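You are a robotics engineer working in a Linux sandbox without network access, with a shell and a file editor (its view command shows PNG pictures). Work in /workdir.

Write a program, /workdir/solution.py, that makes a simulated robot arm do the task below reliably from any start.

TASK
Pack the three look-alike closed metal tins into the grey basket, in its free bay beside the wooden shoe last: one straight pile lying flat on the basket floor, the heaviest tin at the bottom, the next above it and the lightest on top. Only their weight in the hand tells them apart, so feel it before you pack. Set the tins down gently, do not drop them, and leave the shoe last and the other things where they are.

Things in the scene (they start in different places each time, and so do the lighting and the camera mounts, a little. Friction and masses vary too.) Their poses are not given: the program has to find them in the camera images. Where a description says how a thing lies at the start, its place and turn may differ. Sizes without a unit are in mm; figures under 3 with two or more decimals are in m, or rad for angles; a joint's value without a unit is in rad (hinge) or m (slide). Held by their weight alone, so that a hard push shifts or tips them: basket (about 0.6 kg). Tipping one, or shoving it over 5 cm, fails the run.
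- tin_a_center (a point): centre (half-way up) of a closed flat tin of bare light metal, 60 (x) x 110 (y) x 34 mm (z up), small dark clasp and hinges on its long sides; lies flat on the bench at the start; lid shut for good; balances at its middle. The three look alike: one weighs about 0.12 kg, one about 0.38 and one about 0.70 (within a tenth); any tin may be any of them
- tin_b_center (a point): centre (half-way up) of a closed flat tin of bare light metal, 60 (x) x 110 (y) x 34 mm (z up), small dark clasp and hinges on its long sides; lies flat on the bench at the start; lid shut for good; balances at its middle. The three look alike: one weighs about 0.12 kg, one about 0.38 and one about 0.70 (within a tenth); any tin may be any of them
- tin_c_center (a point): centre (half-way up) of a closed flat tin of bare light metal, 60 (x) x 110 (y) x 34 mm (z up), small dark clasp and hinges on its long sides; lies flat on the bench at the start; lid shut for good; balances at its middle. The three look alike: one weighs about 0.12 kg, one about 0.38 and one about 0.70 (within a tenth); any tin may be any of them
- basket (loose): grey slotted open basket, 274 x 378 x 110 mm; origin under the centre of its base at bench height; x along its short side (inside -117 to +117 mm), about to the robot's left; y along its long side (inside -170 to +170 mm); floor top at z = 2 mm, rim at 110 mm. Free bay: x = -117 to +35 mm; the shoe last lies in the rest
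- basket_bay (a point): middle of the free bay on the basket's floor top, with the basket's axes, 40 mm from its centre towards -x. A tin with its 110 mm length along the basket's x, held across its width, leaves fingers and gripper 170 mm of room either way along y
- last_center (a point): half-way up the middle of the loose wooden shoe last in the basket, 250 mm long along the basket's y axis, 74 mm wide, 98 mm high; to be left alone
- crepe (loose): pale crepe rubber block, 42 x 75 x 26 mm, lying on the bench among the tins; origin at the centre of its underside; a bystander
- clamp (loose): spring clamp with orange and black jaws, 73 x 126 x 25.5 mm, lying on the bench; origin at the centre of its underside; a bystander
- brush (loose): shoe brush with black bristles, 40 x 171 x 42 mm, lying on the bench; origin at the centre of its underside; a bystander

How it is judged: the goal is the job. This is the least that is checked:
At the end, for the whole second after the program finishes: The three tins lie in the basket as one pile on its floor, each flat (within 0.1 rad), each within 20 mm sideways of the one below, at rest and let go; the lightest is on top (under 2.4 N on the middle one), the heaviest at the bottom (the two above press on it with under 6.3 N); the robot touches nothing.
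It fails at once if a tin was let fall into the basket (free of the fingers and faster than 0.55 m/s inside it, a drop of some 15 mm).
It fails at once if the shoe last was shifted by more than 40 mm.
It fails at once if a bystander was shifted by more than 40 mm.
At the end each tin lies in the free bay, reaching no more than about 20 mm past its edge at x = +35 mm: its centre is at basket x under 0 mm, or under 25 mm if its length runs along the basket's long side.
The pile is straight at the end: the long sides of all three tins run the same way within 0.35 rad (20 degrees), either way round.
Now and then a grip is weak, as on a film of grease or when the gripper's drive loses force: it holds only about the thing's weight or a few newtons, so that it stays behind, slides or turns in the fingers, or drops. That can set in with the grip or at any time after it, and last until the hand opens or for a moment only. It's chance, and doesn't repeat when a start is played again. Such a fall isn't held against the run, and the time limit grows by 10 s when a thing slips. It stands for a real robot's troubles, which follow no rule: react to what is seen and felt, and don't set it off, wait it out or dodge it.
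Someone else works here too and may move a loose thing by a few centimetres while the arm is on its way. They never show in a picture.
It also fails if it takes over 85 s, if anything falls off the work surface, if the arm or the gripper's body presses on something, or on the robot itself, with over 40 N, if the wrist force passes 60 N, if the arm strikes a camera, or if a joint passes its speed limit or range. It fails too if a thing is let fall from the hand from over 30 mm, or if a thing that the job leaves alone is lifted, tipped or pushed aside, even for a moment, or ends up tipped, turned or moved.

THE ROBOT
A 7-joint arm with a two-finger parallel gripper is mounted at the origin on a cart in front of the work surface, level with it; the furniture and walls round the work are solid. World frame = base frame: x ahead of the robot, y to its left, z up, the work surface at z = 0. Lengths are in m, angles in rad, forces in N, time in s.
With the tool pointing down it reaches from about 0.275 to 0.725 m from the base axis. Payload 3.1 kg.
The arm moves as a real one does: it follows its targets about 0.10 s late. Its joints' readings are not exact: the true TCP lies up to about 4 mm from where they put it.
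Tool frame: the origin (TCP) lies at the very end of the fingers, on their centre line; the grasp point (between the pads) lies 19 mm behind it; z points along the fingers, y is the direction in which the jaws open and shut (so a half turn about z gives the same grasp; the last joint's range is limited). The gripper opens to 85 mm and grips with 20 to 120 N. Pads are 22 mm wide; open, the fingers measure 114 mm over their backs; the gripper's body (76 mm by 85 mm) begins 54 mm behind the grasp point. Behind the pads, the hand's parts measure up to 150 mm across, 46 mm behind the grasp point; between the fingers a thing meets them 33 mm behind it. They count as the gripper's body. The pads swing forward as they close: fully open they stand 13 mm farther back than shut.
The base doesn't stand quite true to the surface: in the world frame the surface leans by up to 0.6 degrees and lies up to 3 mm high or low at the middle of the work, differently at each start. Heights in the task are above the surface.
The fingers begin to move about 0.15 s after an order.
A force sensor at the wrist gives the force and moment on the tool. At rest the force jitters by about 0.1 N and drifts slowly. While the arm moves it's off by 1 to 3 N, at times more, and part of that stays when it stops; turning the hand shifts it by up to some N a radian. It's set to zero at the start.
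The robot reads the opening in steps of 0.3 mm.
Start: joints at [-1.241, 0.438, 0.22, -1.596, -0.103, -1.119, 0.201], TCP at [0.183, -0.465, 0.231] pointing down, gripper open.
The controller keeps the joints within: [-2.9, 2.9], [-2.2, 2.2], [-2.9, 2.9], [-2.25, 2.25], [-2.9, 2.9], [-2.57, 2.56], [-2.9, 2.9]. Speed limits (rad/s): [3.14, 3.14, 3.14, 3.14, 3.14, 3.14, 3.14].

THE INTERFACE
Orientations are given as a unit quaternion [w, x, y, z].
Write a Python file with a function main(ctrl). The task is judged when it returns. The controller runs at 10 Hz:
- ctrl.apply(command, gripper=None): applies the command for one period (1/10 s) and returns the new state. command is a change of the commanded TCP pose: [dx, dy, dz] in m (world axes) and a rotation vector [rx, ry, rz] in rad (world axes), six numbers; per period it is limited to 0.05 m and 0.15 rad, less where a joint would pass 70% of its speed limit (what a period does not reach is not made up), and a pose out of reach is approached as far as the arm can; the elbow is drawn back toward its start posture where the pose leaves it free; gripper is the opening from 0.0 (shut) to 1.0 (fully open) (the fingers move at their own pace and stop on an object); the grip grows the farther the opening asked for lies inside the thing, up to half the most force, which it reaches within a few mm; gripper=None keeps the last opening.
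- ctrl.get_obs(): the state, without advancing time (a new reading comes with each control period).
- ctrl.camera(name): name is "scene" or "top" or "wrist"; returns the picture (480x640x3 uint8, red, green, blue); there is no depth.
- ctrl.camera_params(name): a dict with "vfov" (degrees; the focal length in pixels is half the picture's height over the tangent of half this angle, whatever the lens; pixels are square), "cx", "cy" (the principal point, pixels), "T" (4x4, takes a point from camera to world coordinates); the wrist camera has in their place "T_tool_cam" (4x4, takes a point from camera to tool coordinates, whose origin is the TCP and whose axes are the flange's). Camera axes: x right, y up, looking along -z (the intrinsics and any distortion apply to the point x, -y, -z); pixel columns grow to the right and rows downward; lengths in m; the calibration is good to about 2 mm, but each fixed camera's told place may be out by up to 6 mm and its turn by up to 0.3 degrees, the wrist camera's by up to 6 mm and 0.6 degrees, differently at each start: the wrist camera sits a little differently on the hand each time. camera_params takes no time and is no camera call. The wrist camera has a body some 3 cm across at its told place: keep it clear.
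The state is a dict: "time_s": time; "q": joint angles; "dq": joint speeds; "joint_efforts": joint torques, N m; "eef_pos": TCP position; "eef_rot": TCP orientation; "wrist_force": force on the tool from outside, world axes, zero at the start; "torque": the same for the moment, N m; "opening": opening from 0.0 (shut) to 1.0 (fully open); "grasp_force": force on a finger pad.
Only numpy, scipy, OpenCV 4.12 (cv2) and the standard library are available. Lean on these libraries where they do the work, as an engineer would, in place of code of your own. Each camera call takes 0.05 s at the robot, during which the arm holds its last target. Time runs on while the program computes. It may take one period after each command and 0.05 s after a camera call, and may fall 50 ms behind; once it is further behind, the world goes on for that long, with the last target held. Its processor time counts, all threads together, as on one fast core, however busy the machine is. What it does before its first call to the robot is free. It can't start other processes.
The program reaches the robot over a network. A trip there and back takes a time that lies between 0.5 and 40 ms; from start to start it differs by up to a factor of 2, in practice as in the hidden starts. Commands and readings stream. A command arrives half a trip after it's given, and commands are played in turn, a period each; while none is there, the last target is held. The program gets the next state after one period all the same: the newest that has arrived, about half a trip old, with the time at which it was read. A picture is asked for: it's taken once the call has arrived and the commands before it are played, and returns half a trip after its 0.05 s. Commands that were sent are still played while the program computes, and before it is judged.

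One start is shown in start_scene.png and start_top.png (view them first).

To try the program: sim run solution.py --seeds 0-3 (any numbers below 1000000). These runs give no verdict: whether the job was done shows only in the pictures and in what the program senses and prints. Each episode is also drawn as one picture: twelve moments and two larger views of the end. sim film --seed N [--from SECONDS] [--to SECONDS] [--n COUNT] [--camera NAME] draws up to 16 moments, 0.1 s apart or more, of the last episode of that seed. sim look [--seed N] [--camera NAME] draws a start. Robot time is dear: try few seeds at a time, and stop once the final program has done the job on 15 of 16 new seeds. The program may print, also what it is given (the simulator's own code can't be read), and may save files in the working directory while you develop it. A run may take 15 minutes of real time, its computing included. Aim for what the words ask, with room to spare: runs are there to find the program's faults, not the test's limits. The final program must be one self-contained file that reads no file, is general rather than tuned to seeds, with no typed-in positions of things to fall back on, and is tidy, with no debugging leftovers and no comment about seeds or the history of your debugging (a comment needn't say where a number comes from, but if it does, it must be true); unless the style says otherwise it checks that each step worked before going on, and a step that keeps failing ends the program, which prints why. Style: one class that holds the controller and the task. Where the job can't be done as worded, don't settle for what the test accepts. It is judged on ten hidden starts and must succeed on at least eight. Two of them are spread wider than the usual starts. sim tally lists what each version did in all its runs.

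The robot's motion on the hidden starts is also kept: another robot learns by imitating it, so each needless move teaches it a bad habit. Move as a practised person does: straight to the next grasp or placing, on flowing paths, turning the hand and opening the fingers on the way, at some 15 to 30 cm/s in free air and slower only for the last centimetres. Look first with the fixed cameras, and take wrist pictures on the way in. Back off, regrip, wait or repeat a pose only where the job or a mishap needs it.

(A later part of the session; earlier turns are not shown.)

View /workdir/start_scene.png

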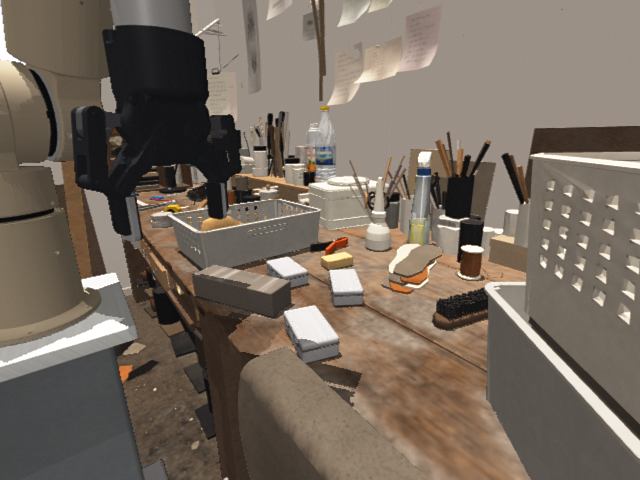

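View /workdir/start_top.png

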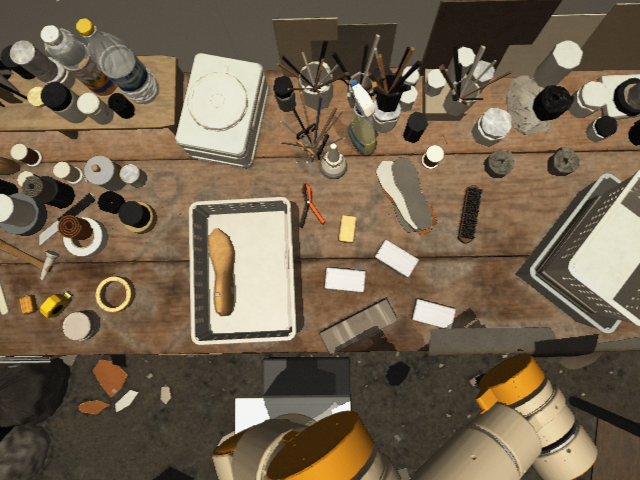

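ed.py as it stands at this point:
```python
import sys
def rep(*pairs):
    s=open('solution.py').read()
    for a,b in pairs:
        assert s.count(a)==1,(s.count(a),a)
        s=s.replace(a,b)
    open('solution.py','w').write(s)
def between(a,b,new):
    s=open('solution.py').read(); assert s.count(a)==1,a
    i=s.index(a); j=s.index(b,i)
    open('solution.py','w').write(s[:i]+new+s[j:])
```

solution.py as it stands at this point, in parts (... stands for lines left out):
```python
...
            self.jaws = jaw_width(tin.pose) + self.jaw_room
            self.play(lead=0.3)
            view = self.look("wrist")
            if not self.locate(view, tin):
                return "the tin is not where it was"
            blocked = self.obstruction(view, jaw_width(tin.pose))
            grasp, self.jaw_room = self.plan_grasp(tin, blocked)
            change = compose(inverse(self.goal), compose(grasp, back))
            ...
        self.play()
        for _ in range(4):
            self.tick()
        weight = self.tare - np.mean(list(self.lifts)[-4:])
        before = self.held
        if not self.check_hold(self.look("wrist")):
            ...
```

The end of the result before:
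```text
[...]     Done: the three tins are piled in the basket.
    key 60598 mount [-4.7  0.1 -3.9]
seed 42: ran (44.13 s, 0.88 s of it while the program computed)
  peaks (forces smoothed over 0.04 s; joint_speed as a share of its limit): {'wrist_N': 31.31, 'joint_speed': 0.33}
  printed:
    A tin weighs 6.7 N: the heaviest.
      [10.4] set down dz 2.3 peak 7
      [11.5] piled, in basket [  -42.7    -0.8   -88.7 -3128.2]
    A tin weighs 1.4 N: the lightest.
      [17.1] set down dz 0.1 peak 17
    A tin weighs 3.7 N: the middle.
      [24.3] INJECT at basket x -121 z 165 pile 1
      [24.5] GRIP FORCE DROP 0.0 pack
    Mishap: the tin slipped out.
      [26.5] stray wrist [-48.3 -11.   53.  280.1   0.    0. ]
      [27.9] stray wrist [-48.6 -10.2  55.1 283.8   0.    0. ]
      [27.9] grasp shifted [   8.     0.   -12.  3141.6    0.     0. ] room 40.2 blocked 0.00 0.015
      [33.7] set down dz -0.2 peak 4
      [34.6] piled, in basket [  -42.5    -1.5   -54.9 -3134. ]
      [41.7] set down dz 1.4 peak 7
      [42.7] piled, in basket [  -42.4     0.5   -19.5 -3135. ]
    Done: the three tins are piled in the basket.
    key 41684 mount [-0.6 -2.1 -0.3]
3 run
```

```bash
cd /workdir; cat > e12.py <<'E'
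from ed import *
rep(("weight = self.tare - np.mean(list(self.lifts)[-4:])","weight = self.tare - np.median(list(self.lifts)[-4:])"),
('''            if not self.locate(view, tin):
''','''            if not self.locate(view, tin):
                tin.retried = True
'''))
E
python3 e12.py; sed -n '1,330p' solution.py; awk 'length>120{print FILENAME": "FNR}' solution.py; python3 -m pyflakes solution.py
```

```bash
cd /workdir; sed -n '330,640p' solution.py
```

```bash
cd /workdir; sed -n '640,$p' solution.py
```

```text
"""Weigh three look-alike tins in the hand and pile them in the basket, heaviest first.

A pose is (x, y, z, yaw, pitch, roll) in the world frame. A tin's frame lies at its centre with
x along its length. The hand frame lies at the TCP with x towards the wrist camera, y along the
jaws and z up the arm, so an upright hand has no pitch or roll.
"""
import itertools
from collections import deque
from types import SimpleNamespace

import cv2
import numpy as np
from scipy.ndimage import map_coordinates
from scipy.optimize import least_squares, minimize
from scipy.spatial.transform import Rotation

# Things
TIN = np.array([0.110, 0.060, 0.034])
TIN_SEEN = np.array([0.109, 0.059, 0.032])  # its rounded edges trim the outline
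RANK_NAMES = ("heaviest", "middle", "lightest")
RANK_LIMITS = np.array([5.15, 2.35])  # N, between the ranks
RIM = np.array([0.274, 0.378, 0.0])
RIM_Z = 0.110
FLOOR_Z = 0.002
BAY_X = -0.040
BAY_LOW, BAY_HIGH = np.array([-0.117, -0.170]), np.array([0.037, 0.170])
WALL_FLARE = 0.08
WORK_LOW, WORK_HIGH = np.array([0.27, -0.66]), np.array([0.80, 0.55])

# Robot
PERIOD = 0.1
START_TCP = np.array([0.183, -0.465, 0.231])
TOOL_IN_HAND = np.diag([1.0, -1.0, -1.0, 1.0])
FULL_OPENING = 0.085
SHOULDER_Z, WRIST_Z, REACH = 0.375, 0.37, 0.745  # REACH is from shoulder to wrist
TWIST_RANGE = (-2.5, 2.8)  # hand yaw less its bearing from the base, within the last joint's range
KNEE = 175  # grey level above which the cameras compress brightness, and tint with it
PICTURE_AGE = 0.058  # s by which a picture precedes the reading that follows it
PAD_EDGE = np.array([[0.0095, 0.050, 0.013], [0.0095, 0.0430, 0.013],
                     [-0.0125, 0.0430, 0.013], [-0.0125, 0.0430, 0.045]])
PAD_OUTLINE = np.vstack([PAD_EDGE, PAD_EDGE * [1, -1, 1]])
PAD_SIDES = [(0, 1), (1, 2), (2, 3), (5, 4), (6, 5), (7, 6)]
HAND_PARTS = (  # centre and size: fingers, linkage, body, wrist, camera
    ((0, 0, 0.035), (0.024, 0.104, 0.055)), ((0, 0, 0.095), (0.036, 0.146, 0.060)),
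    ((0, 0, 0.110), (0.076, 0.085, 0.074)), ((0, 0, 0.190), (0.080, 0.080, 0.090)),
    ((0.084, 0.006, 0.142), (0.030, 0.030, 0.030)))

# Motion
SPEED, RISE_SPEED, TURN_SPEED, TILT_SPEED, RAMP = 0.26, 0.18, 1.0, 0.4, 0.5
OVER_BENCH, OVER_RIM, LOOK_HEIGHT = 0.07, 0.14, 0.21
ARC = 0.025  # by which a path tops the height it needs
HOVER = 0.06  # above a grasp or a placing, where the last picture is taken
GRASP_DEPTH = 0.012  # of the TCP below the tin's centre
JAW_ROOMS = (0.015, 0.007)  # opening beyond the tin's width: usual, and among other things
SQUEEZE = 0.014
TIP_OVER = 0.7  # lean from which a tin on its long side falls flat
WEIGH_LIFT = 0.016
TOUCH_SPEED = 0.007
BUMP_FORCE = 7.5
MAX_MISHAPS = 6

UP = np.array([0, 0, 1.0, 0, 0, 0])
CORNERS = np.array(list(itertools.product((-0.5, 0.5), repeat=3)))
LATTICE = np.array(list(itertools.product(np.linspace(-0.5, 0.5, 5), repeat=3)))


# ---------------------------------------------------------------- geometry

def wrap(angle, period=2 * np.pi):
    return (angle + period / 2) % period - period / 2


def matrix(pose):
    m = np.eye(4)
    m[:3, :3] = Rotation.from_euler("ZYX", pose[3:]).as_matrix()
    m[:3, 3] = pose[:3]
    return m


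def as_pose(m):
    return np.r_[m[:3, 3], Rotation.from_matrix(m[:3, :3]).as_euler("ZYX")]


def compose(a, b):
    return as_pose(matrix(a) @ matrix(b))


def inverse(pose):
    return as_pose(np.linalg.inv(matrix(pose)))


def transform(pose, points):
    m = matrix(pose)
    return points @ m[:3, :3].T + m[:3, 3]


def box(pose, size=TIN_SEEN):
    return transform(pose, CORNERS * size)


def half_turn(pose):
    return compose(pose, [0, 0, 0, np.pi, 0, 0])


def distance(a, b):
    return float(np.linalg.norm(a[:2] - b[:2]))


def tilt(pose):
    return float(np.arccos(np.cos(pose[4]) * np.cos(pose[5])))


def hand_pose(obs):
    tool = np.eye(4)
    tool[:3, :3] = Rotation.from_quat(obs["eef_rot"], scalar_first=True).as_matrix()
    tool[:3, 3] = obs["eef_pos"]
    return as_pose(tool @ TOOL_IN_HAND)


def twist(pose):
    return wrap(pose[3] - np.arctan2(pose[1], pose[0]))


def unwound(pose):
    """The same pose with its yaw as the last joint has to reach it."""
    return np.r_[pose[:3], np.arctan2(pose[1], pose[0]) + twist(pose), pose[4:]]


def overtwisted(hand):
    return not TWIST_RANGE[0] < twist(hand) < TWIST_RANGE[1]


def overreach(hand):
    """How much nearer to the base the hand has to come for the arm to reach it."""
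    wrist = transform(hand, WRIST_Z * UP[:3])
    return max(np.hypot(*wrist[:2]) - np.sqrt(REACH ** 2 - (wrist[2] - SHOULDER_Z) ** 2), 0)


def new_tin(pose, home, rank=None):
    """home is a free place for it on the bench; rank counts from the heaviest; struck lists failed grasps."""
    return SimpleNamespace(pose=pose, home=home, rank=rank, retried=False, struck=[])


def on_edge(tin_pose):
    return abs(tin_pose[5]) > 1.0


def jaw_width(tin_pose):
    return TIN[2] if on_edge(tin_pose) else TIN[1]


def stroke(delta, start, speed):
    """A straight change of pose with smooth speed ramps. Overlapping strokes add up to a curve."""
    cruise = max(np.linalg.norm(delta[:3]) / speed, abs(delta[3]) / TURN_SPEED, np.abs(delta[4:]).max() / TILT_SPEED)
    ramp = min(RAMP, max(np.sqrt(cruise * RAMP), 0.15))
    return SimpleNamespace(delta=delta, start=start, ramp=ramp, length=max(cruise, ramp) + ramp)


def progress(move, times):
    """The part of a stroke's change that is done at each of the times."""
    def ramp_integral(t):
        u = np.clip(t, 0, move.ramp)
        return (u - np.sin(np.pi * u / move.ramp) * move.ramp / np.pi) / 2 + np.maximum(t - u, 0)

    t, cruise = np.asarray(times) - move.start, move.length - move.ramp
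    return np.multiply.outer((ramp_integral(t) - ramp_integral(t - cruise)) / cruise, move.delta)


# ---------------------------------------------------------------- pictures

def make_view(image, params, world_from_camera):
    """A picture with its projection and its tint: blue and green over red, which shadows leave alone."""
    f = image.shape[0] / 2 / np.tan(np.radians(params["vfov"]) / 2)
    lens = np.array([[f, 0, params["cx"]], [0, f, params["cy"]], [0, 0, 1]])
    level = np.arange(256, dtype=np.float32)
    shoulder = KNEE + (256 - KNEE) * np.arctanh(np.maximum(level - KNEE, 0) / (256 - KNEE))
    red, green, blue = cv2.split(cv2.LUT(image, np.where(level > KNEE, shoulder, level) + 2))
    return SimpleNamespace(
        image=image, brightness=cv2.max(cv2.max(*cv2.split(image)[:2]), image[..., 2]),
        blue=cv2.GaussianBlur(blue / red, (3, 3), 0), green=cv2.GaussianBlur(green / red, (3, 3), 0),
        projection=lens @ np.diag([1.0, -1, -1]) @ np.linalg.inv(world_from_camera)[:3])


def project(view, points):
    h = points @ view.projection[:, :3].T + view.projection[:, 3]
    return h[:, :2] / np.maximum(h[:, 2:], 1e-3)


def silhouette(view, solids, grow=0):
    """The pixels covered by convex solids, each given by its corners."""
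    mask = np.zeros(view.blue.shape, np.uint8)
    for corners in solids:
        hull = cv2.convexHull(project(view, corners).round().astype(np.int32))
        cv2.fillConvexPoly(mask, hull, 1)
        if grow:
            cv2.polylines(mask, [hull], True, 1, 2 * grow)
    return mask > 0


def plan_view(view, field, z, low, high, cell):
    """The field resampled on a level grid at height z; columns run along x and rows along y."""
    grid = np.array([[cell, 0, low[0]], [0, cell, low[1]], [0, 0, z], [0, 0, 1]])
    size = np.ceil((high - low) / cell).astype(int)
    return cv2.warpPerspective(field, view.projection @ grid, tuple(size), borderMode=cv2.BORDER_REPLICATE,
                               flags=cv2.INTER_LINEAR | cv2.WARP_INVERSE_MAP)


def find_rectangles(view, field, size, z, low, high, yaws, count):
    """Poses of the level rectangles at height z that stand out most from their surroundings."""
    cell, band = size[0] / 45 + 0.001, 0.018
    n = int((np.hypot(*size[:2]) / 2 + band) / cell) + 1
    plan = plan_view(view, field, z, low - n * cell, high + n * cell, cell)
    x, y = np.meshgrid(*[np.arange(-n, n + 1) * cell] * 2)
    scores = []
    for yaw in yaws:
        c, s = np.cos(yaw), np.sin(yaw)
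        out = np.maximum(np.abs(c * x + s * y) - size[0] / 2, np.abs(c * y - s * x) - size[1] / 2)
        inner, outer = (out < 0) & (out > -1.5 * band), (out > 0) & (out < band)
        kernel = (inner / inner.sum() - outer / outer.sum()).astype(np.float32)
        scores.append(cv2.matchTemplate(plan, kernel, cv2.TM_CCORR))
    best, turn = np.max(scores, 0), np.argmax(scores, 0)
    poses = []
    for _ in range(count):
        row, col = np.unravel_index(best.argmax(), best.shape)
        poses.append(np.r_[low + cell * np.array([col, row]), z, yaws[turn[row, col]], 0, 0])
        cv2.circle(best, (int(col), int(row)), int(0.7 * size[1] / cell), -1e3, -1)
    return poses


def fit_outline(view, field, model, guess, slack, reaches, contrast, sides=None):
    """Pull the outline of model(parameters) onto the edges where the field falls off.

    slack is how far each parameter may be off (0 fixes it), reaches the search ranges in pixels.
    NaN in the field marks hidden pixels. Returns the parameters and the share of the visible
    outline that lies on an edge.
    """
    free = np.flatnonzero(slack)
    scale = np.diag(slack)[:, free]
    change = np.zeros(len(free))
    for reach in reaches:
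        pixels = project(view, model(guess + scale @ change))
        if sides is None:
            hull = cv2.convexHull(pixels.astype(np.float32), returnPoints=False).ravel()
            pairs = np.c_[hull, np.roll(hull, -1)]
        else:
            pairs = np.array(sides)
        lengths = np.linalg.norm(pixels[pairs[:, 1]] - pixels[pairs[:, 0]], axis=1)
        counts = np.minimum(lengths / max(lengths.sum() / 110, 2), 60).astype(int)
        if counts.sum() < 8:
            return guess, 0.0
        i, j = np.repeat(pairs, counts, axis=0).T
        t = np.concatenate([np.linspace(0.08, 0.92, n) for n in counts])[:, None]
        along = pixels[j] - pixels[i]
        normal = along[:, ::-1] * [1, -1] / np.linalg.norm(along, axis=1)[:, None]
        steps = np.arange(-reach - 2, reach + 2.1, 0.5)
        lines = (pixels[i] + t * along)[:, None] + steps[:, None] * normal[:, None]
        profile = cv2.remap(field, lines.astype(np.float32), None, cv2.INTER_LINEAR, borderValue=np.nan)
        visible = np.isfinite(profile[:, len(steps) // 2])
        fall = cv2.blur(np.nan_to_num(profile[:, :-6] - profile[:, 6:]), (5, 1))
        # Among clear edges the nearest wins, however strong the others are.
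        peak = (fall == cv2.dilate(fall, np.ones((1, 9)))) & (fall > contrast)
        merit = peak * (np.minimum(fall / contrast, 1.6) - 0.3 * np.abs(steps[3:-3]) / reach)
        found = visible & peak.any(1)
        edge = lines[np.arange(len(i)), merit.argmax(1) + 3]
        if found.sum() < 8:
            return guess, 0.0

        def miss(d):
            p = project(view, model(guess + scale @ d))
            return ((p[i] + t * (p[j] - p[i]) - edge) * normal).sum(1)[found]

        change = least_squares(lambda d: np.r_[miss(d), d], change, loss="cauchy",
                               f_scale=max(1, reach / 4), max_nfev=8).x
    return guess + scale @ change, float((np.abs(miss(change)) < 2.5).sum() / visible.sum())


def fit_rim(view, guess, slack, reaches):
    return fit_outline(view, np.clip(view.blue, 0.6, 0.95), lambda p: box(p, RIM)[::2], guess,
                       (slack, slack, 0, 5 * slack, 0, 0), reaches, 0.06)


def find_rim(view, low, high, yaws, count):
    guesses = find_rectangles(view, np.clip(view.blue, 0.6, 0.95), RIM, RIM_Z, low, high, yaws, count)
    return max((fit_rim(view, guess, 0.02, (5, 2)) for guess in guesses), key=lambda fit: fit[1])


def fit_area(view, gain, guess, lean, others):
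    """Move a tin until its silhouette takes in the most gain. Returns its pose and that gain.

    Without lean the tin keeps the attitude and about the height of the guess. It is kept out of
    the bench and of the tins at the poses in others.
    """
    sums = np.pad(np.cumsum(gain, axis=1), ((0, 0), (1, 0)))
    to_others = [np.linalg.inv(matrix(p)) for p in others if distance(p, guess) < 0.15]
    rows = np.arange(0, gain.shape[0], 2)
    steps = np.diag([0.01, 0.01, 0.008 if lean else 0.003, 0.15, 0.2, 0.2])[:6 if lean else 4]

    def loss(change):
        pose = guess + change @ steps
        corners = box(pose)
        hull = cv2.convexHull(project(view, corners).astype(np.float32))[:, 0]
        a, b = hull, np.roll(hull, -1, axis=0)
        t = (rows[:, None] - a[:, 1]) / (b[:, 1] - a[:, 1] + 1e-6)
        cuts = np.where((t >= 0) & (t <= 1), a[:, 0] + t * (b[:, 0] - a[:, 0]), np.nan)
        ends = np.nan_to_num([np.fmin.reduce(cuts, 1), np.fmax.reduce(cuts, 1)]) + 0.5
        left, right = map_coordinates(sums, [np.array([rows, rows]), ends], order=1, mode="nearest")
        low = corners[:, 2].min()
        stray = max(-0.003 - low, low - RIM_Z, 0) if lean else max(abs(pose[2] - guess[2]) - 0.004, 0)
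        inner = transform(pose, LATTICE * TIN)
        for m in to_others:
            stray += max((TIN / 2 - np.abs(inner @ m[:3, :3].T + m[:3, 3])).min(1).max() - 0.006, 0)
        return -2 * (right - left).sum() + 3e5 * stray

    start = np.zeros(len(steps))
    simplex = np.vstack([start, np.eye(len(steps))])
    best = minimize(loss, start, method="Nelder-Mead",
                    options=dict(initial_simplex=simplex, xatol=0.05, fatol=5, maxfev=350))
    pose = guess + best.x @ steps
    pose[5] = wrap(pose[5], np.pi)
    # A resting attitude is preferred unless leaning explains clearly more.
    return pose, -best.fun - (0.04 * silhouette(view, [box(pose)]).sum() if lean else 0)


def tint_of(view, mask):
    """The median tint of the masked pixels, without the burnt-out ones if enough others remain."""
    sound = mask & (view.brightness < 245)
    mask = sound if sound.sum() > 0.1 * mask.sum() else mask
    return np.array([np.median(view.blue[mask][::5]), np.median(view.green[mask][::5])])


solution.py: 891
solution.py: 945
```

```text

def tin_cover(like):
    """1 on tins, 0 elsewhere and one half where hidden."""
    return np.nan_to_num(np.clip((like - 0.65) / 0.2, 0, 1), nan=0.5)


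class TinPacker:
    """Holds the controller, what is known of the scene, and the steps of the job."""

    def __init__(self, ctrl):
        self.ctrl = ctrl
        self.obs = ctrl.get_obs()
        self.command = np.r_[START_TCP, hand_pose(self.obs)[3], 0, 0]
        self.goal = self.command.copy()  # where the strokes under way will end
        self.strokes = []
        self.clock = 0.0
        self.jaws = FULL_OPENING
        self.jaw_room = JAW_ROOMS[0]
        self.clamped = False  # whether a joint ran so fast that the controller may have cut a command short
        self.lifts = deque([0.0], maxlen=7)  # latest upward forces on the tool
        self.mount_error = np.zeros(3)
        self.top_error = np.zeros(6)  # of the top camera, against the wrist camera
        self.tin_tint = {}  # by camera
        self.basket = None  # pose of its rim
        self.tins = []  # still to be packed
        self.pile = []  # poses, from the bottom up
        self.held = None  # pose of the gripped tin in the hand frame
        self.tare = 0.0  # upward force on the empty hand just before the grip
        self.mishaps = 0

    # ------------------------------------------------------------ the job

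    def run(self):
        self.survey()
        while self.tins:
            tin = self.next_tin()
            trouble = self.handle(tin)
            if trouble:
                self.recover(tin, trouble)
        print("Done: the three tins are piled in the basket.")

    def next_tin(self):
        """The tin that belongs on the pile next or, while that is unknown, the nearest unweighed."""
        due = [t for t in self.tins if t.rank == len(self.pile)]
        unweighed = [t for t in self.tins if t.rank is None]
        return min(due or unweighed or self.tins, key=lambda t: distance(t.pose, self.goal))

    # Each step below returns None when it has worked, and otherwise what went wrong.

    def handle(self, tin):
        trouble = self.pick(tin)
        if trouble:
            return trouble
        if on_edge(tin.pose):
            return self.lay_flat(tin)
        if tin.rank is None:
            trouble = self.weigh(tin)
        return trouble or (self.pack(tin) if tin.rank == len(self.pile) else self.put_back(tin))

    def pick(self, tin):
        grasp, self.jaw_room = self.plan_grasp(tin)
        awkward = tilt(tin.pose) > 0.1 or self.in_basket(tin.pose)
        back = (1.6 if awkward else 1) * HOVER * UP
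        for _ in range(3):
            self.travel(unwound(compose(grasp, back)))
            self.play(lead=0.8)
            self.jaws = jaw_width(tin.pose) + self.jaw_room
            self.play(lead=0.3)
            view = self.look("wrist")
            if not self.locate(view, tin):
                tin.retried = True
                return "the tin is not where it was"
            blocked = self.obstruction(view, jaw_width(tin.pose))
            grasp, self.jaw_room = self.plan_grasp(tin, blocked)
            change = compose(inverse(self.goal), compose(grasp, back))
            if np.hypot(*change[:2]) < 0.02 and np.abs(change[3:]).max() < 0.15:
                break
        else:
            return "the tin's place is unclear"
        self.jaws = jaw_width(tin.pose) + self.jaw_room
        self.shift(unwound(compose(grasp, back)))
        tight = self.jaw_room < JAW_ROOMS[0] or blocked(grasp, self.jaw_room) > 0.02 or self.basket_room(grasp) < 0.001
        if tight or tin.struck or tilt(tin.pose) > 0.1:
            self.shift(unwound(compose(grasp, 0.03 * UP)), speed=0.06)
            if not self.play(lead=0.2, guarded=True):
                return "the hand struck something"
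            self.shift(grasp, speed=0.015)
        else:
            self.shift(grasp, speed=0.12)
        if not self.play(lead=0.1, guarded=True):
            tin.struck.append(grasp)
            return "the fingers struck something"
        tin.struck = []
        return self.grip(tin)

    def grip(self, tin):
        """Close in stages: pads that snap shut would slam the tin against the bench."""
        width = jaw_width(tin.pose)
        for gap in (0.004, 0.001, -0.001):
            self.jaws = width + gap
            self.tick()
        self.tare = np.median(list(self.lifts)[-4:])
        for gap in (-0.004, -SQUEEZE):
            self.jaws = width + gap
            self.tick()
        for _ in range(5):
            self.tick()
            if self.obs["grasp_force"] > 30:
                break
        else:
            return "the grip is not firm"
        if abs(self.opening() - width) > 0.006:
            return "the fingers did not close on the tin"
        held = compose(inverse(hand_pose(self.obs)), tin.pose)
        if abs(held[3]) > np.pi / 2:
            held = half_turn(held)
        self.held = np.array([held[0], 0, held[2], 0, held[4], np.pi / 2 if on_edge(tin.pose) else 0])
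        return None

    def weigh(self, tin):
        self.shift(self.goal + WEIGH_LIFT * UP, speed=0.05)
        self.play()
        for _ in range(4):
            self.tick()
        weight = self.tare - np.median(list(self.lifts)[-4:])
        before = self.held
        if not self.check_hold(self.look("wrist")):
            return "the tin stayed behind"
        if box(before)[:, 2].min() - box(self.held)[:, 2].min() > 0.6 * WEIGH_LIFT or weight < 0.1:
            return self.put_back(tin) or "the tin slid in the fingers"
        rank = int((weight < RANK_LIMITS).sum())
        print(f"A tin weighs {weight:.1f} N: the {RANK_NAMES[rank]}.")
        if rank < len(self.pile) or any(t.rank == rank for t in self.tins):
            for other in self.tins:
                other.rank = None
            return self.put_back(tin) or "two tins felt alike"
        tin.rank = rank
        return None

    def put_back(self, tin):
        return self.set_down(tin, tin.pose, 0.002, lean=0.6, roll=self.goal[5])

    def pack(self, tin):
        self.follow_basket()
        for _ in range(3):
            entry = self.hand_for(self.pile_top())
            entry[2] = OVER_RIM
            self.travel(entry)
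            if not self.play(lead=0.35):
                return "the tin slipped out"
            moved = self.follow_basket()
            view = self.look("wrist")
            if not self.check_hold(view):
                return "the tin slipped out"
            if not moved:
                break
        else:
            return "the basket's place is unclear"
        target = self.aim(view)
        trouble = self.set_down(tin, target, 0.004)
        if trouble:
            return trouble
        self.shift(np.r_[self.goal[:2], OVER_RIM + ARC, self.goal[3:]])
        self.play(lead=0.45 if len(self.tins) > 1 else 0)
        pose, quality = self.fit_tin(self.look("wrist"), tin.pose, levels=len(self.pile) + 1)
        if quality < 0.6 or distance(pose, target) > 0.014 or abs(tin.pose[2] - target[2]) > 0.015:
            return "the tin is not on the pile"
        # The height is what the hand felt, unless a slip has made that differ from what is seen.
        height = np.clip(tin.pose[2], pose[2] - 0.004, pose[2] + 0.004)
        self.add_to_pile(tin, np.r_[pose[:2], height, pose[3:]])
        return None

    def add_to_pile(self, tin, pose):
        self.pile.append(pose)
        self.tins = [t for t in self.tins if t is not tin]

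    def set_down(self, tin, target, margin, lean=0.2, roll=0.0):
        """Lower the tin to a margin above the target, feel for the support and let go."""
        for height in (0.035, margin):
            hand = self.hand_for(target, lean, roll)
            if self.in_basket(target) and (abs(self.held[4]) > lean + 0.12 or self.basket_room(hand) < 0):
                return "the tin sits askew in the fingers"
            if height == margin:
                self.shift(hand + margin * UP, speed=0.07)
            elif self.goal[2] - hand[2] > 0.045:
                self.shift(hand + (self.goal[2] - hand[2]) * UP)
                self.shift(hand + height * UP, delay=0 if distance(hand, self.command) < 0.025 else 0.25)
                if not self.play(lead=0.3, guarded=True) or not self.check_hold(self.look("wrist")):
                    return "the tin slipped out or caught on something"
        borne = not self.play(lead=0.15, guarded=True) or self.feel_for_support(hand[2], target)
        if not self.holding():
            return "the tin slipped out"
        if not borne:
            return "the tin found nothing to rest on"
        hand = hand_pose(self.obs)
        tin.pose = np.r_[compose(hand, self.held)[:4], 0, self.held[5]]
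        self.strokes, self.goal = [], np.r_[self.command[:2], hand[2] + 0.0005, self.command[3:]]
        self.let_go(tin)
        return None

    def feel_for_support(self, expected_z, target):
        """Creep down until the tin's weight is off the hand."""
        hanging = np.median(self.lifts)
        for depth in (0.008, 0.018):
            while self.holding() and self.command[2] > expected_z - depth:
                self.goal[2] -= TOUCH_SPEED * PERIOD
                self.tick()
                eased = self.command[2] < expected_z and min(list(self.lifts)[-3:]) > hanging + 1.5
                if eased or self.lifts[-1] > hanging + (2.2 if self.command[2] < expected_z + 0.002 else 3.5):
                    return True
            # In a weak grip the tin rides up the fingers with next to no force.
            view = self.look("wrist")
            if not self.check_hold(view):
                return False
            bottom = transform(view.hand, box(self.held, TIN))[:, 2].min()
            if bottom > target[2] - TIN[2] / 2 - 0.004:
                return True
        return False

    def let_go(self, tin):
        self.held = None
        self.jaws = jaw_width(tin.pose) + self.jaw_room
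        for _ in range(10):
            self.tick()
            if self.opening() > self.jaws - self.jaw_room / 2:
                return
        raise RuntimeError("the fingers do not open")

    # ------------------------------------------------------------ mishaps

    def take_to_bench(self, tin, place, roll=0.0):
        self.travel(self.hand_for(place, 0.6, roll) + HOVER * UP)
        if not self.play(lead=0.25):
            return "the tin slipped out"
        return self.set_down(tin, place, 0.007, 0.6, roll)

    def lay_flat(self, tin):
        """Lean a tin that fell onto its long side past its tipping point on the bench, and let it settle."""
        def hand_fault(way):
            hand = self.hand_for(way[0], roll=way[1])
            wrist = np.linalg.norm(transform(hand, WRIST_Z * UP[:3]) - SHOULDER_Z * UP[:3])
            return (abs(way[0][3] - tin.home[3]) + 20 * max(0.42 - wrist, wrist - REACH + 0.02, 0)
                    + 100 * max(0.02 - self.basket_room(hand), 0))

        place, roll = min(((tin.home + [0, 0, 0, turn, 0, 0], roll) for turn in np.linspace(-1.2, 1.2, 9)
                           for roll in (-TIP_OVER, TIP_OVER)), key=hand_fault)
        trouble = self.take_to_bench(tin, place, roll)
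        if trouble:
            return trouble
        self.shift(unwound(compose(self.goal, HOVER * UP)), speed=0.05)
        self.play(lead=0.2)
        self.search(tin)
        return "the tin stayed on its side" if on_edge(tin.pose) else None

    def recover(self, tin, trouble):
        """Get the hand free after a mishap and find out where the tin lies now."""
        self.mishaps += 1
        print(f"Mishap: {trouble}.")
        if self.mishaps > MAX_MISHAPS:
            raise RuntimeError(f"too many mishaps, the last one: {trouble}")
        self.brake()
        if self.holding():
            trouble = self.take_to_bench(tin, tin.home)
            if self.holding():
                raise RuntimeError(f"the tin cannot be laid down: {trouble}")
            self.brake()
        self.let_go(tin)
        # A tin lost on the spot is simply taken again: the picture on the way in will show it.
        on_the_spot = distance(self.goal, tin.pose) < 0.03 and self.goal[2] < tin.pose[2] + 0.09
        tin.retried = on_the_spot and not tin.retried and not self.in_basket(tin.pose)
        if tin.retried:
            return
        view = self.search(tin)
        if self.pile and self.in_basket(tin.pose):
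            self.recheck_pile(view, tin)
        if tin.rank == len(self.pile) and self.fits_pile(tin.pose):
            self.add_to_pile(tin, tin.pose)
        elif abs(tin.pose[4]) > 1.2:
            raise RuntimeError("a tin stands on its end")

    def search(self, tin):
        """Look for a lost tin from above, starting where the hand is. Returns the picture that shows it."""
        spot = self.goal[:2]
        for tries_left in range(3, -1, -1):
            self.travel(unwound(np.r_[spot, LOOK_HEIGHT, self.goal[3], 0, 0]))
            self.play()
            self.tick()
            self.follow_basket()
            view = self.look("wrist")
            pose = self.find_stray(view, tin)
            if pose is not None and (distance(pose, spot) < 0.12 or not tries_left):
                tin.pose = pose
                return view
            if pose is None:
                pose = self.find_stray(self.look("top"), tin)
            spot = tin.home[:2] if pose is None else pose[:2]
        raise RuntimeError("a tin is nowhere to be seen")

    def recheck_pile(self, view, fallen):
        """Follow the pile's top tin if the fallen one knocked it, and take it up again if it is off."""
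        if distance(fallen.pose, self.pile[-1]) < 0.03:
            return
        before = self.pile.pop()
        top = new_tin(before, fallen.home, len(self.pile))
        pose = self.find_stray(view, top, [before])
        if pose is None or (distance(pose, before) < 0.005 and abs(wrap(pose[3] - before[3], np.pi)) < 0.08):
            self.pile.append(before)
        elif self.fits_pile(pose):
            self.pile.append(np.r_[pose[:2], before[2], pose[3], 0, 0])
        else:
            top.pose = pose
```

```text
            top.pose = pose
            self.tins.append(top)

    def fits_pile(self, pose):
        """Whether a tin that came to rest by itself already lies as the next one should."""
        target = self.pile_top()
        straight = abs(wrap(pose[3] - (self.pile[0] if self.pile else target)[3], np.pi)) < 0.15
        if tilt(pose) > 0.05 or abs(pose[2] - target[2]) > 0.01 or not straight:
            return False
        if self.pile:
            return distance(pose, target) < 0.012
        x, y = compose(inverse(self.basket), pose)[:2]
        return abs(x - BAY_X) < 0.015 and abs(y) < 0.07

    # ------------------------------------------------------------ planning

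    def pile_top(self):
        """The pose in which the next tin should lie."""
        if self.pile:
            return np.r_[self.pile[-1][:2], self.pile[-1][2] + TIN[2], self.pile[-1][3], 0, 0]
        spots = [compose(self.basket, [BAY_X, y, FLOOR_Z + TIN[2] / 2 - RIM_Z, np.pi, 0, 0])
                 for y in (0, 0.02, -0.02, 0.04, -0.04, 0.06, -0.06)]
        return min(spots, key=lambda p: max(np.hypot(*p[:2]), 0.66))

    def hand_for(self, target, lean=0.2, roll=0.0):
        """The hand pose that rests the held tin on the target, as level as the hand may lean."""
        pitch = np.clip(-self.held[4], -lean, lean) if abs(self.held[4]) > 0.05 else 0.0
        hands = []
        for turn in (0, np.pi):
            hand = np.r_[target[:3], target[3] + turn, pitch, roll]
            tin = compose(hand, self.held)
            hand[:2] += target[:2] - tin[:2]
            hand[2] += target[2] - TIN[2] / 2 - box(tin, TIN)[:, 2].min()
            hands.append(unwound(hand))
        return min(hands, key=lambda h: abs(h[3] - self.goal[3]) + 10 * overtwisted(h))

    def in_basket(self, pose):
        return bool((np.abs(compose(inverse(self.basket), pose)[:2]) < RIM[:2] / 2).all())

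    def basket_room(self, hand):
        """The least gap between the hand and the basket's walls or the shoe last."""
        points = np.vstack([np.add(centre, CORNERS * size) for centre, size in HAND_PARTS])
        points = transform(compose(inverse(self.basket), hand), points)
        low = points[points[:, 2] < 0.006]
        if not len(low):
            return 1.0
        xy, flare = low[:, :2], WALL_FLARE * (low[:, 2:] + RIM_Z)
        if self.in_basket(hand):
            return float(np.minimum(xy - BAY_LOW + flare, BAY_HIGH + flare * [0, 1] - xy).min())
        return float((np.abs(xy) - RIM[:2] / 2).max(1).min())

    def plan_grasp(self, tin, blocked=lambda hand, room: 0.0):
        """A grasp across the tin and its jaw room: square on at the middle unless something is in the way."""
        packings = [p[3] for p in map(unwound, (self.pile_top(), half_turn(self.pile_top()))) if not overtwisted(p)]
        way = min(map(unwound, (tin.pose, half_turn(tin.pose))),
                  key=lambda w: abs(w[3] - self.goal[3]) + 0.9 * np.abs(w[3] - packings).min() + 10 * overtwisted(w))
        square, depth = (wrap(way[5], np.pi / 2), -0.006) if on_edge(way) else (way[5], GRASP_DEPTH)
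        pitches = (way[4], way[4] / 2, 0) if abs(way[4]) > 0.05 else (way[4], 0.15, -0.15)
        options = [(abs(along) + 2.5 * (JAW_ROOMS[0] - room) + 0.3 * abs(roll) + 0.05 * abs(pitch - way[4])
                    + 0.03 * (abs(pitch) > abs(way[4])), along, room, pitch, square + roll)
                   for along in np.linspace(-0.032, 0.032, 9) for room in JAW_ROOMS
                   for pitch in pitches for roll in (0, 0.08, -0.08, 0.2, -0.2)]
        best, best_cost = None, np.inf
        for cost, along, room, pitch, roll in sorted(options):
            if cost >= best_cost:
                break
            hand = compose(np.r_[transform(way, np.array([along, 0, 0])), way[3], pitch, roll], -depth * UP)
            tips = transform(hand, CORNERS * (0.022, 0.09, 0) + (0, 0, 0.006))
            hand = unwound(compose(hand, max(0.005 - tips[:, 2].min(), 0) * UP))
            cost += 8 * max(0.005 - self.basket_room(hand), 0) + 8 * overreach(hand)
            cost += 0.4 * np.sqrt(blocked(hand, room)) + sum(0.05 for h in tin.struck if distance(h, hand) < 0.012)
            if cost < best_cost:
                best, best_cost = (hand, room), cost
        return best

    # ------------------------------------------------------------ seeing

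    def look(self, name):
        before = self.obs
        image = self.ctrl.camera(name)
        params = self.ctrl.camera_params(name)
        self.obs = self.ctrl.get_obs()
        if name != "wrist":
            view = make_view(image, params, matrix(self.top_error) @ params["T"])
        else:
            hand = hand_pose(self.obs)
            step = hand - hand_pose(before)
            step[3:] = wrap(step[3:])
            hand -= step * PICTURE_AGE / max(self.obs["time_s"] - before["time_s"], PICTURE_AGE)
            mount = TOOL_IN_HAND @ params["T_tool_cam"]
            mount[:3, 3] += self.mount_error
            view = make_view(image, params, matrix(hand) @ mount)
            view.hand = hand
        view.name = name
        return view

    def survey(self):
        """Find the basket and the tins from above, and true up the wrist camera on the fingertips."""
        wrist = self.look("wrist")
        error, quality = fit_outline(
            wrist, np.clip(wrist.blue, 0.7, 1.0), lambda e: transform(wrist.hand, PAD_OUTLINE - e),
            np.zeros(3), [0.005] * 3, (20, 8, 3), 0.05, PAD_SIDES)
        if quality > 0.4 and np.abs(error).max() < 0.01:
            self.mount_error = error
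        top = self.look("top")
        self.basket, quality = find_rim(top, np.array([0.35, -0.1]), np.array([0.78, 0.5]),
                                        np.pi / 2 + np.linspace(-0.6, 0.6, 17), 3)
        if quality < 0.5:
            raise RuntimeError("the basket is not to be seen")
        grey = tint_of(top, silhouette(top, [box(self.pile_top())]))[0]
        field = np.clip(top.blue / grey, 0.8, 1.05)
        fits = [fit_outline(top, top.blue, box, pose - TIN[2] / 2 * UP, [0.01, 0.01, 0, 0.2, 0, 0], (4, 2), 0.08)
                for pose in find_rectangles(top, field, TIN, TIN[2], WORK_LOW, np.array([WORK_HIGH[0], 0.25]),
                                            np.arange(16) * np.pi / 16, 5)]
        for pose, quality in fits:
            if quality > 0.65 and not self.in_basket(pose) and len(self.tins) < 3:
                self.tins.append(new_tin(pose, pose.copy()))
        if len(self.tins) < 3:
            raise RuntimeError(f"only {len(self.tins)} of the three tins are to be seen")
        self.tin_tint["top"] = tint_of(top, silhouette(top, [box(t.pose, 0.8 * TIN) for t in self.tins]))

    def follow_basket(self):
        """If the top camera shows that the basket was moved, move the pile with it and say so."""
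        view = self.look("top")
        found = find_rim(view, self.basket[:2] - 0.05, self.basket[:2] + 0.05,
                         self.basket[3] + np.linspace(-0.2, 0.2, 7), 1)
        pose, quality = max(found, fit_rim(view, self.basket, 0.03, (16, 5, 2)), key=lambda fit: fit[1])
        # The arm hides part of the rim, so a new place counts only if it fits clearly better.
        better = quality > fit_rim(view, self.basket, 0.0002, (2,))[1] + 0.15
        if not better or (distance(pose, self.basket) < 0.006 and abs(pose[3] - self.basket[3]) < 0.03):
            return False
        print(f"The basket has moved by {1000 * distance(pose, self.basket):.0f} mm.")
        change = compose(pose, inverse(self.basket))
        self.pile = [compose(change, p) for p in self.pile]
        self.basket = pose
        return True

    def likeness(self, view):
        """1 at the tins' tint, 0.6 at the basket's and 0 at the bench's."""
        blue, green = self.tin_tint[view.name]
        like = 1 - (blue - view.blue) / 0.15
        glare = view.image[..., 2] > 250  # highlights on the bare metal have no tint left
        basket = silhouette(view, [box(self.basket - RIM_Z / 2 * UP, RIM + RIM_Z * UP[:3])])
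        grey = basket & (like > 0) & (view.brightness > 55)
        if view.name == "wrist" and self.held is not None:
            grey &= ~silhouette(view, [box(compose(view.hand, self.held))])
        if grey.sum() > 3000:
            # Tin and basket are nearly the same grey: measure along the difference this picture shows.
            axis = tint_of(view, grey) - (blue, green)
            axis /= max(axis @ axis, 0.02 ** 2)
            towards = cv2.blur((view.blue - blue) * axis[0] + (view.green - green) * axis[1], (3, 3))
            like = np.where(basket, np.minimum(np.maximum(1 - 0.4 * towards, 0.55), 2.5 * like + 0.6), like)
            lit = max(np.percentile(view.image[..., 2][grey][::5], 95) + 3, 248)
            glare = np.where(basket, view.image[..., 2] > lit, glare)
        return np.where(glare, 1, np.clip(like, 0, 1)).astype(np.float32)

    def tin_field(self, view):
        """How tin-like each pixel is; NaN where the hand or a held tin hides the scene."""
        like = self.likeness(view)
        if view.name == "wrist":
            like[self.hand_mask(view)] = np.nan
            if self.held is not None:
                like[silhouette(view, [box(compose(view.hand, self.held))], grow=5)] = np.nan
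        return like

    def hand_mask(self, view):
        half = self.opening() / 2
        parts = [((0, side * (half + 0.008), 0.03), (0.024, 0.018, 0.046)) for side in (-1, 1)]
        parts += [((0, side * (half + 0.022), 0.07), (0.040, 0.060, 0.045)) for side in (-1, 1)]
        parts += [((0, 0, 0.105), (0.076, 0.10, 0.02))]
        return silhouette(view, [transform(view.hand, np.add(c, CORNERS * s)) for c, s in parts], grow=3)

    def fit_tin(self, view, guess, levels=1, slack=(0.01, 0.01, 0.004, 0.1, 0, 0), field=None):
        """Refine the pose of a tin, or of the top one in a straight pile of so many levels."""
        size = TIN_SEEN + (levels - 1) * TIN[2] * UP[:3]
        corners = CORNERS * size - (levels - 1) * TIN[2] / 2 * UP[:3]
        field = self.tin_field(view) if field is None else field
        pose, quality = fit_outline(view, field, lambda p: transform(p, corners), guess, slack, (20, 7, 3), 0.17)
        return (pose, quality) if abs(pose[2] - guess[2]) < 0.014 else (guess, 0.0)

    def locate(self, view, tin):
        """Update a tin's pose from a close wrist picture, also if it was moved a little."""
        if "wrist" not in self.tin_tint:
            near = silhouette(view, [box(tin.pose, TIN + 0.06)]) & (view.brightness > 55) & ~self.hand_mask(view)
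            self.tin_tint["wrist"] = tint_of(view, near & (view.blue > np.percentile(view.blue[near], 95) - 0.06))
        field = self.tin_field(view)
        if tilt(tin.pose) > 0.01 or self.in_basket(tin.pose):
            square = np.r_[tin.pose[:4], 0, np.pi / 2 * on_edge(tin.pose)]
            pose = self.find_stray(view, tin, [tin.pose, square])
            tin.pose = tin.pose if pose is None else pose
            return pose is not None
        pose, quality = self.fit_tin(view, tin.pose, slack=(0.01, 0.01, 0.01, 0.1, 0, 0), field=field)
        if quality < 0.8:
            others = [t.pose for t in self.tins if t is not tin] + self.pile
            for guess in find_rectangles(view, tin_cover(field), TIN, tin.pose[2] + TIN[2] / 2, tin.pose[:2] - 0.07,
                                         tin.pose[:2] + 0.07, tin.pose[3] + np.linspace(-0.8, 0.8, 9), 2):
                if all(distance(guess, p) > 0.035 for p in others):
                    fit = self.fit_tin(view, guess - TIN[2] / 2 * UP, field=field)
                    pose, quality = max((pose, quality), fit, key=lambda f: f[1])
        if quality < 0.6:
            return False
        if not self.top_error.any() and not self.pile and quality > 0.8 and distance(pose, tin.pose) < 0.02:
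            self.top_error[:2] = pose[:2] - tin.pose[:2]
            self.basket = self.basket + self.top_error
            for other in self.tins:
                if other.rank is None:
                    other.pose, other.home = other.pose + self.top_error, other.home + self.top_error
        tin.pose = pose
        if pose[2] < TIN[2] and distance(pose, tin.home) < 0.07:
            tin.home = pose.copy()
        return True

    def clutter(self, view):
        """1 where something other than the bench shows: a tin, or anything yellow, orange or black."""
        red, green, blue = cv2.split(cv2.blur(view.image, (3, 3)).astype(np.float32))
        found = ((green - blue > 0.66 * (red - blue)) & (blue < 0.75 * red)) | (blue < 0.25 * red)
        found |= self.likeness(view) > 0.78
        if not self.in_basket(view.hand):
            yellow = view.green - 0.6 * view.blue  # about the same all over the bench
            brown = view.blue < self.tin_tint["wrist"][0] - 0.2
            found |= brown & (yellow > np.median(yellow[brown][::20]) + 0.055)
            found |= (view.brightness < 75) & (view.blue > self.tin_tint["wrist"][0] - 0.16)
        return cv2.morphologyEx((found & ~self.hand_mask(view)).astype(np.float32), cv2.MORPH_OPEN, np.ones((3, 3)))

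    def obstruction(self, view, width):
        """A function that gives the share of the fingers' footprints that other things take up."""
        clutter = self.clutter(view)

        def blocked(hand, room):
            x, y = np.meshgrid(np.linspace(-0.014, 0.014, 8), (width + room) / 2 + np.linspace(0.001, 0.017, 6))
            spots = np.c_[x.ravel(), y.ravel(), np.full(x.size, 0.02)]
            pixels = project(view, transform(hand, np.vstack([spots, spots * [1, -1, 1]])))
            return float(cv2.remap(clutter, pixels[None].astype(np.float32), None, cv2.INTER_NEAREST).mean())

        return blocked

    def check_hold(self, view):
        """See how the tin sits in the fingers; False if they no longer hold it."""
        if not self.holding():
            return False
        self.tin_tint["wrist"] = tint_of(view, silhouette(view, [transform(view.hand, box(self.held, 0.5 * TIN))]))
        field = self.likeness(view)
        field[int(project(view, transform(view.hand, np.zeros((1, 3))))[0, 1]):] = np.nan
        field[silhouette(view, [box(p) for p in self.pile], grow=4)] = np.nan

        def fit(guess):
            return fit_outline(view, field, lambda p: transform(view.hand, box(p)), guess,
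                               (0.003, 0.002, 0.008, 0.02, 0.08, 0), (12, 4), 0.15)

        pose, quality = fit(self.held)
        if quality < 0.6:
            guesses = [self.held + [0, 0, -sunk, 0, pitch, 0] for sunk in (0, 0.015) for pitch in (-0.6, -0.3, 0.3, 0.6)]
            pose, quality = max([(pose, quality)] + [fit(g) for g in guesses], key=lambda f: f[1])
        if quality > 0.4 and (abs(pose[2] - self.held[2]) > 0.005 or abs(pose[4] - self.held[4]) > 0.12):
            self.held = pose
        return True

    def aim(self, view):
        """The pose for the held tin, trued up on the pile below or, for the first, on the near rim."""
        target = self.pile_top()
        if self.pile:
            pose, quality = self.fit_tin(view, self.pile[-1], len(self.pile), (0.006, 0.006, 0, 0, 0, 0))
            if quality > 0.6:
                target[:2] = pose[:2]
            return target
        rim = np.array([[-RIM[0] / 2, -0.13, 0], [-RIM[0] / 2, 0.13, 0]])
        field = np.clip(view.blue / self.tin_tint["wrist"][0], 0.7, 0.93)
        field[np.isnan(self.tin_field(view))] = np.nan
        error, quality = fit_outline(view, field, lambda e: transform(compose(self.basket, e), rim), np.zeros(6),
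                                     (0.01, 0, 0, 0.02, 0, 0), (30, 8, 3), 0.04, [(0, 1)])
        if quality > 0.6:
            target = compose(compose(self.basket, error), compose(inverse(self.basket), target))
        return target

    def find_stray(self, view, tin, guesses=None):
        """The pose, in any attitude, that best explains the tin-coloured pixels the other tins leave."""
        others = [t.pose for t in self.tins if t is not tin] + self.pile
        field = self.tin_field(view)
        bench = np.c_[list(itertools.product(*zip(WORK_LOW, WORK_HIGH))), np.zeros(4)]
        field[view.brightness < 45] *= 0
        field[~silhouette(view, [bench])] = 0
        cover = tin_cover(cv2.blur(field, (3, 3)))
        gain = (2 * cover - 1) * ~silhouette(view, [box(p) for p in others], grow=1)
        if guesses is None:
            guesses = [tin.pose] + [p + TIN[2] * UP for p in self.pile[-1:]]
            guesses += self.blob_guesses(view, gain > 0.2, others)
        fits = [fit_area(view, gain, guess, lean, others) for guess in guesses
                for lean in {abs(wrap(tilt(guess), np.pi / 2)) > 0.01, True}]
        if not fits:
            return None
        pose, score = max(fits, key=lambda fit: fit[1])
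        area = silhouette(view, [box(pose)])
        return pose if cover[area].mean() > 0.7 and gain[area].sum() > 0.04 * area.sum() else None

    @staticmethod
    def blob_guesses(view, mask, others):
        """Ways in which a tin could rest where the largest blob of the mask is."""
        mask = cv2.morphologyEx(mask.astype(np.uint8), cv2.MORPH_OPEN, np.ones((7, 7)))
        contours = cv2.findContours(mask, cv2.RETR_EXTERNAL, cv2.CHAIN_APPROX_SIMPLE)[0]
        if not contours:
            return []
        to_level = np.linalg.inv(view.projection @ np.array([[1, 0, 0], [0, 1, 0], [0, 0, TIN[2]], [0, 0, 1]]))
        blob = cv2.perspectiveTransform(max(contours, key=cv2.contourArea).astype(np.float32), to_level)
        centre, (a, b), angle = cv2.minAreaRect(blob)
        yaw = np.radians(angle) + (np.pi / 2 if b > a else 0)
        attitudes = [(0, 0, 0), (np.pi / 2, 0, 0), (0, 0, np.pi / 2), (0, 0.4, 0), (0, -0.4, 0), (0, 0, 0.6), (0, 0, -0.6),
                     (0, 1.0, 0), (0, -1.0, 0)]
        guesses = [np.r_[centre, 0, yaw + turn, pitch, roll] for turn, pitch, roll in attitudes]
        guesses = [g - box(g, TIN)[:, 2].min() * UP for g in guesses]
        tops = [p[2] + TIN[2] / 2 for p in others if distance(p, guesses[0]) < 0.08]
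        return guesses + [g + max(tops) * UP for g in guesses[:5] if tops]

    # ------------------------------------------------------------ moving

    def opening(self):
        return self.obs["opening"] * FULL_OPENING

    def holding(self):
        return self.held is not None and self.opening() > self.jaws + SQUEEZE / 2

    def pose_at(self, times):
        return self.goal + sum(progress(s, times) - s.delta for s in self.strokes)

    def tick(self):
        """Command one period of the strokes under way."""
        self.clock += PERIOD
        self.strokes = [s for s in self.strokes if s.start + s.length > self.clock]
        pose = self.pose_at(self.clock)
        pose[:2] *= 1 - overreach(pose) / np.hypot(*pose[:2])
        turn = Rotation.from_matrix(matrix(pose)[:3, :3] @ matrix(self.command)[:3, :3].T)
        self.obs = self.ctrl.apply(np.r_[pose[:3] - self.command[:3], turn.as_rotvec()],
                                   gripper=min(self.jaws / FULL_OPENING, 1.0))
        self.command = pose
        self.lifts.append(self.obs["wrist_force"][2])
        self.clamped |= np.abs(self.obs["dq"]).max() > 2.0

    def play(self, lead=0.0, guarded=False):
        """Run the strokes until lead seconds remain; False if the tin is lost or the hand bumps."""
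        while any(s.start + s.length - self.clock > lead + 1e-6 for s in self.strokes):
            self.tick()
            if self.held is not None and not self.holding():
                return False
            if guarded and self.lifts[-1] - np.median(self.lifts) > BUMP_FORCE:
                self.strokes, self.goal = [], self.command.copy()
                self.goal[2] = hand_pose(self.obs)[2]
                return False
        if self.clamped and not guarded:
            # What was cut short is not made up: come to rest and go the remaining way from there.
            goal = self.goal
            while self.strokes:
                self.tick()
            self.tick()
            self.command = unwound(hand_pose(self.obs))
            self.goal, self.clamped = self.command.copy(), False
            self.shift(goal)
            return self.play(lead)
        return True

    def shift(self, pose, speed=RISE_SPEED, delay=0.0):
        """Add a straight stroke to the pose."""
        if np.abs(pose - self.goal).max() > 1e-5:
            self.strokes.append(stroke(pose - self.goal, self.clock + delay, speed))
            self.goal = pose.copy()

    def brake(self):
        step = self.pose_at(self.clock + PERIOD) - self.pose_at(self.clock)
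        self.strokes = []
        for share in (0.6, 0.25):
            self.goal = self.command + share * step
            self.tick()

    def travel(self, pose):
        """Go up, across and down in one arc, overlapping the three as far as there is room."""
        origin = self.goal
        if distance(pose, origin) < 0.004 and abs(pose[3] - origin[3]) < 0.1:
            self.shift(pose)
            return
        across = stroke((pose - origin) * (1 - UP), 0.0, SPEED)
        times = np.linspace(0, across.length, 40)
        path = origin + progress(across, times)
        outside = (np.abs(transform(inverse(self.basket), path[:, :3])[:, :2]) - RIM[:2] / 2).max(1)
        needed = np.where(outside < 0.07, OVER_RIM, OVER_BENCH)
        gone, to_go = (np.linalg.norm((path - end) * [1, 1, 0, 0.06, 0.06, 0.06], axis=1) for end in (origin, pose))
        top = max(needed.max() + ARC, origin[2], pose[2])
        up, down = stroke((top - origin[2]) * UP, 0.0, RISE_SPEED), stroke((pose[2] - top) * UP, 0.0, RISE_SPEED)
        for wait in np.arange(0, up.length + RAMP, 0.05):
            heights = (self.pose_at(self.clock + wait + times) + progress(up, wait + times))[:, 2]
            if ((heights >= needed) | (gone < 0.004)).all():
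                break
        for sink in np.arange(max(across.length + 0.1 - down.length, 0), across.length + 0.15, 0.05):
            if ((top + progress(down, times - sink)[:, 2] >= needed) | (to_go < 0.008)).all():
                break
        up.start, across.start, down.start = self.clock, self.clock + wait, self.clock + wait + sink
        self.strokes += [s for s in (up, across, down) if np.abs(s.delta).max() > 1e-5]
        self.goal = pose.copy()


def main(ctrl):
    cv2.setNumThreads(1)
    try:
        TinPacker(ctrl).run()
    except RuntimeError as error:
        print(f"Stopped: {error}.")
```

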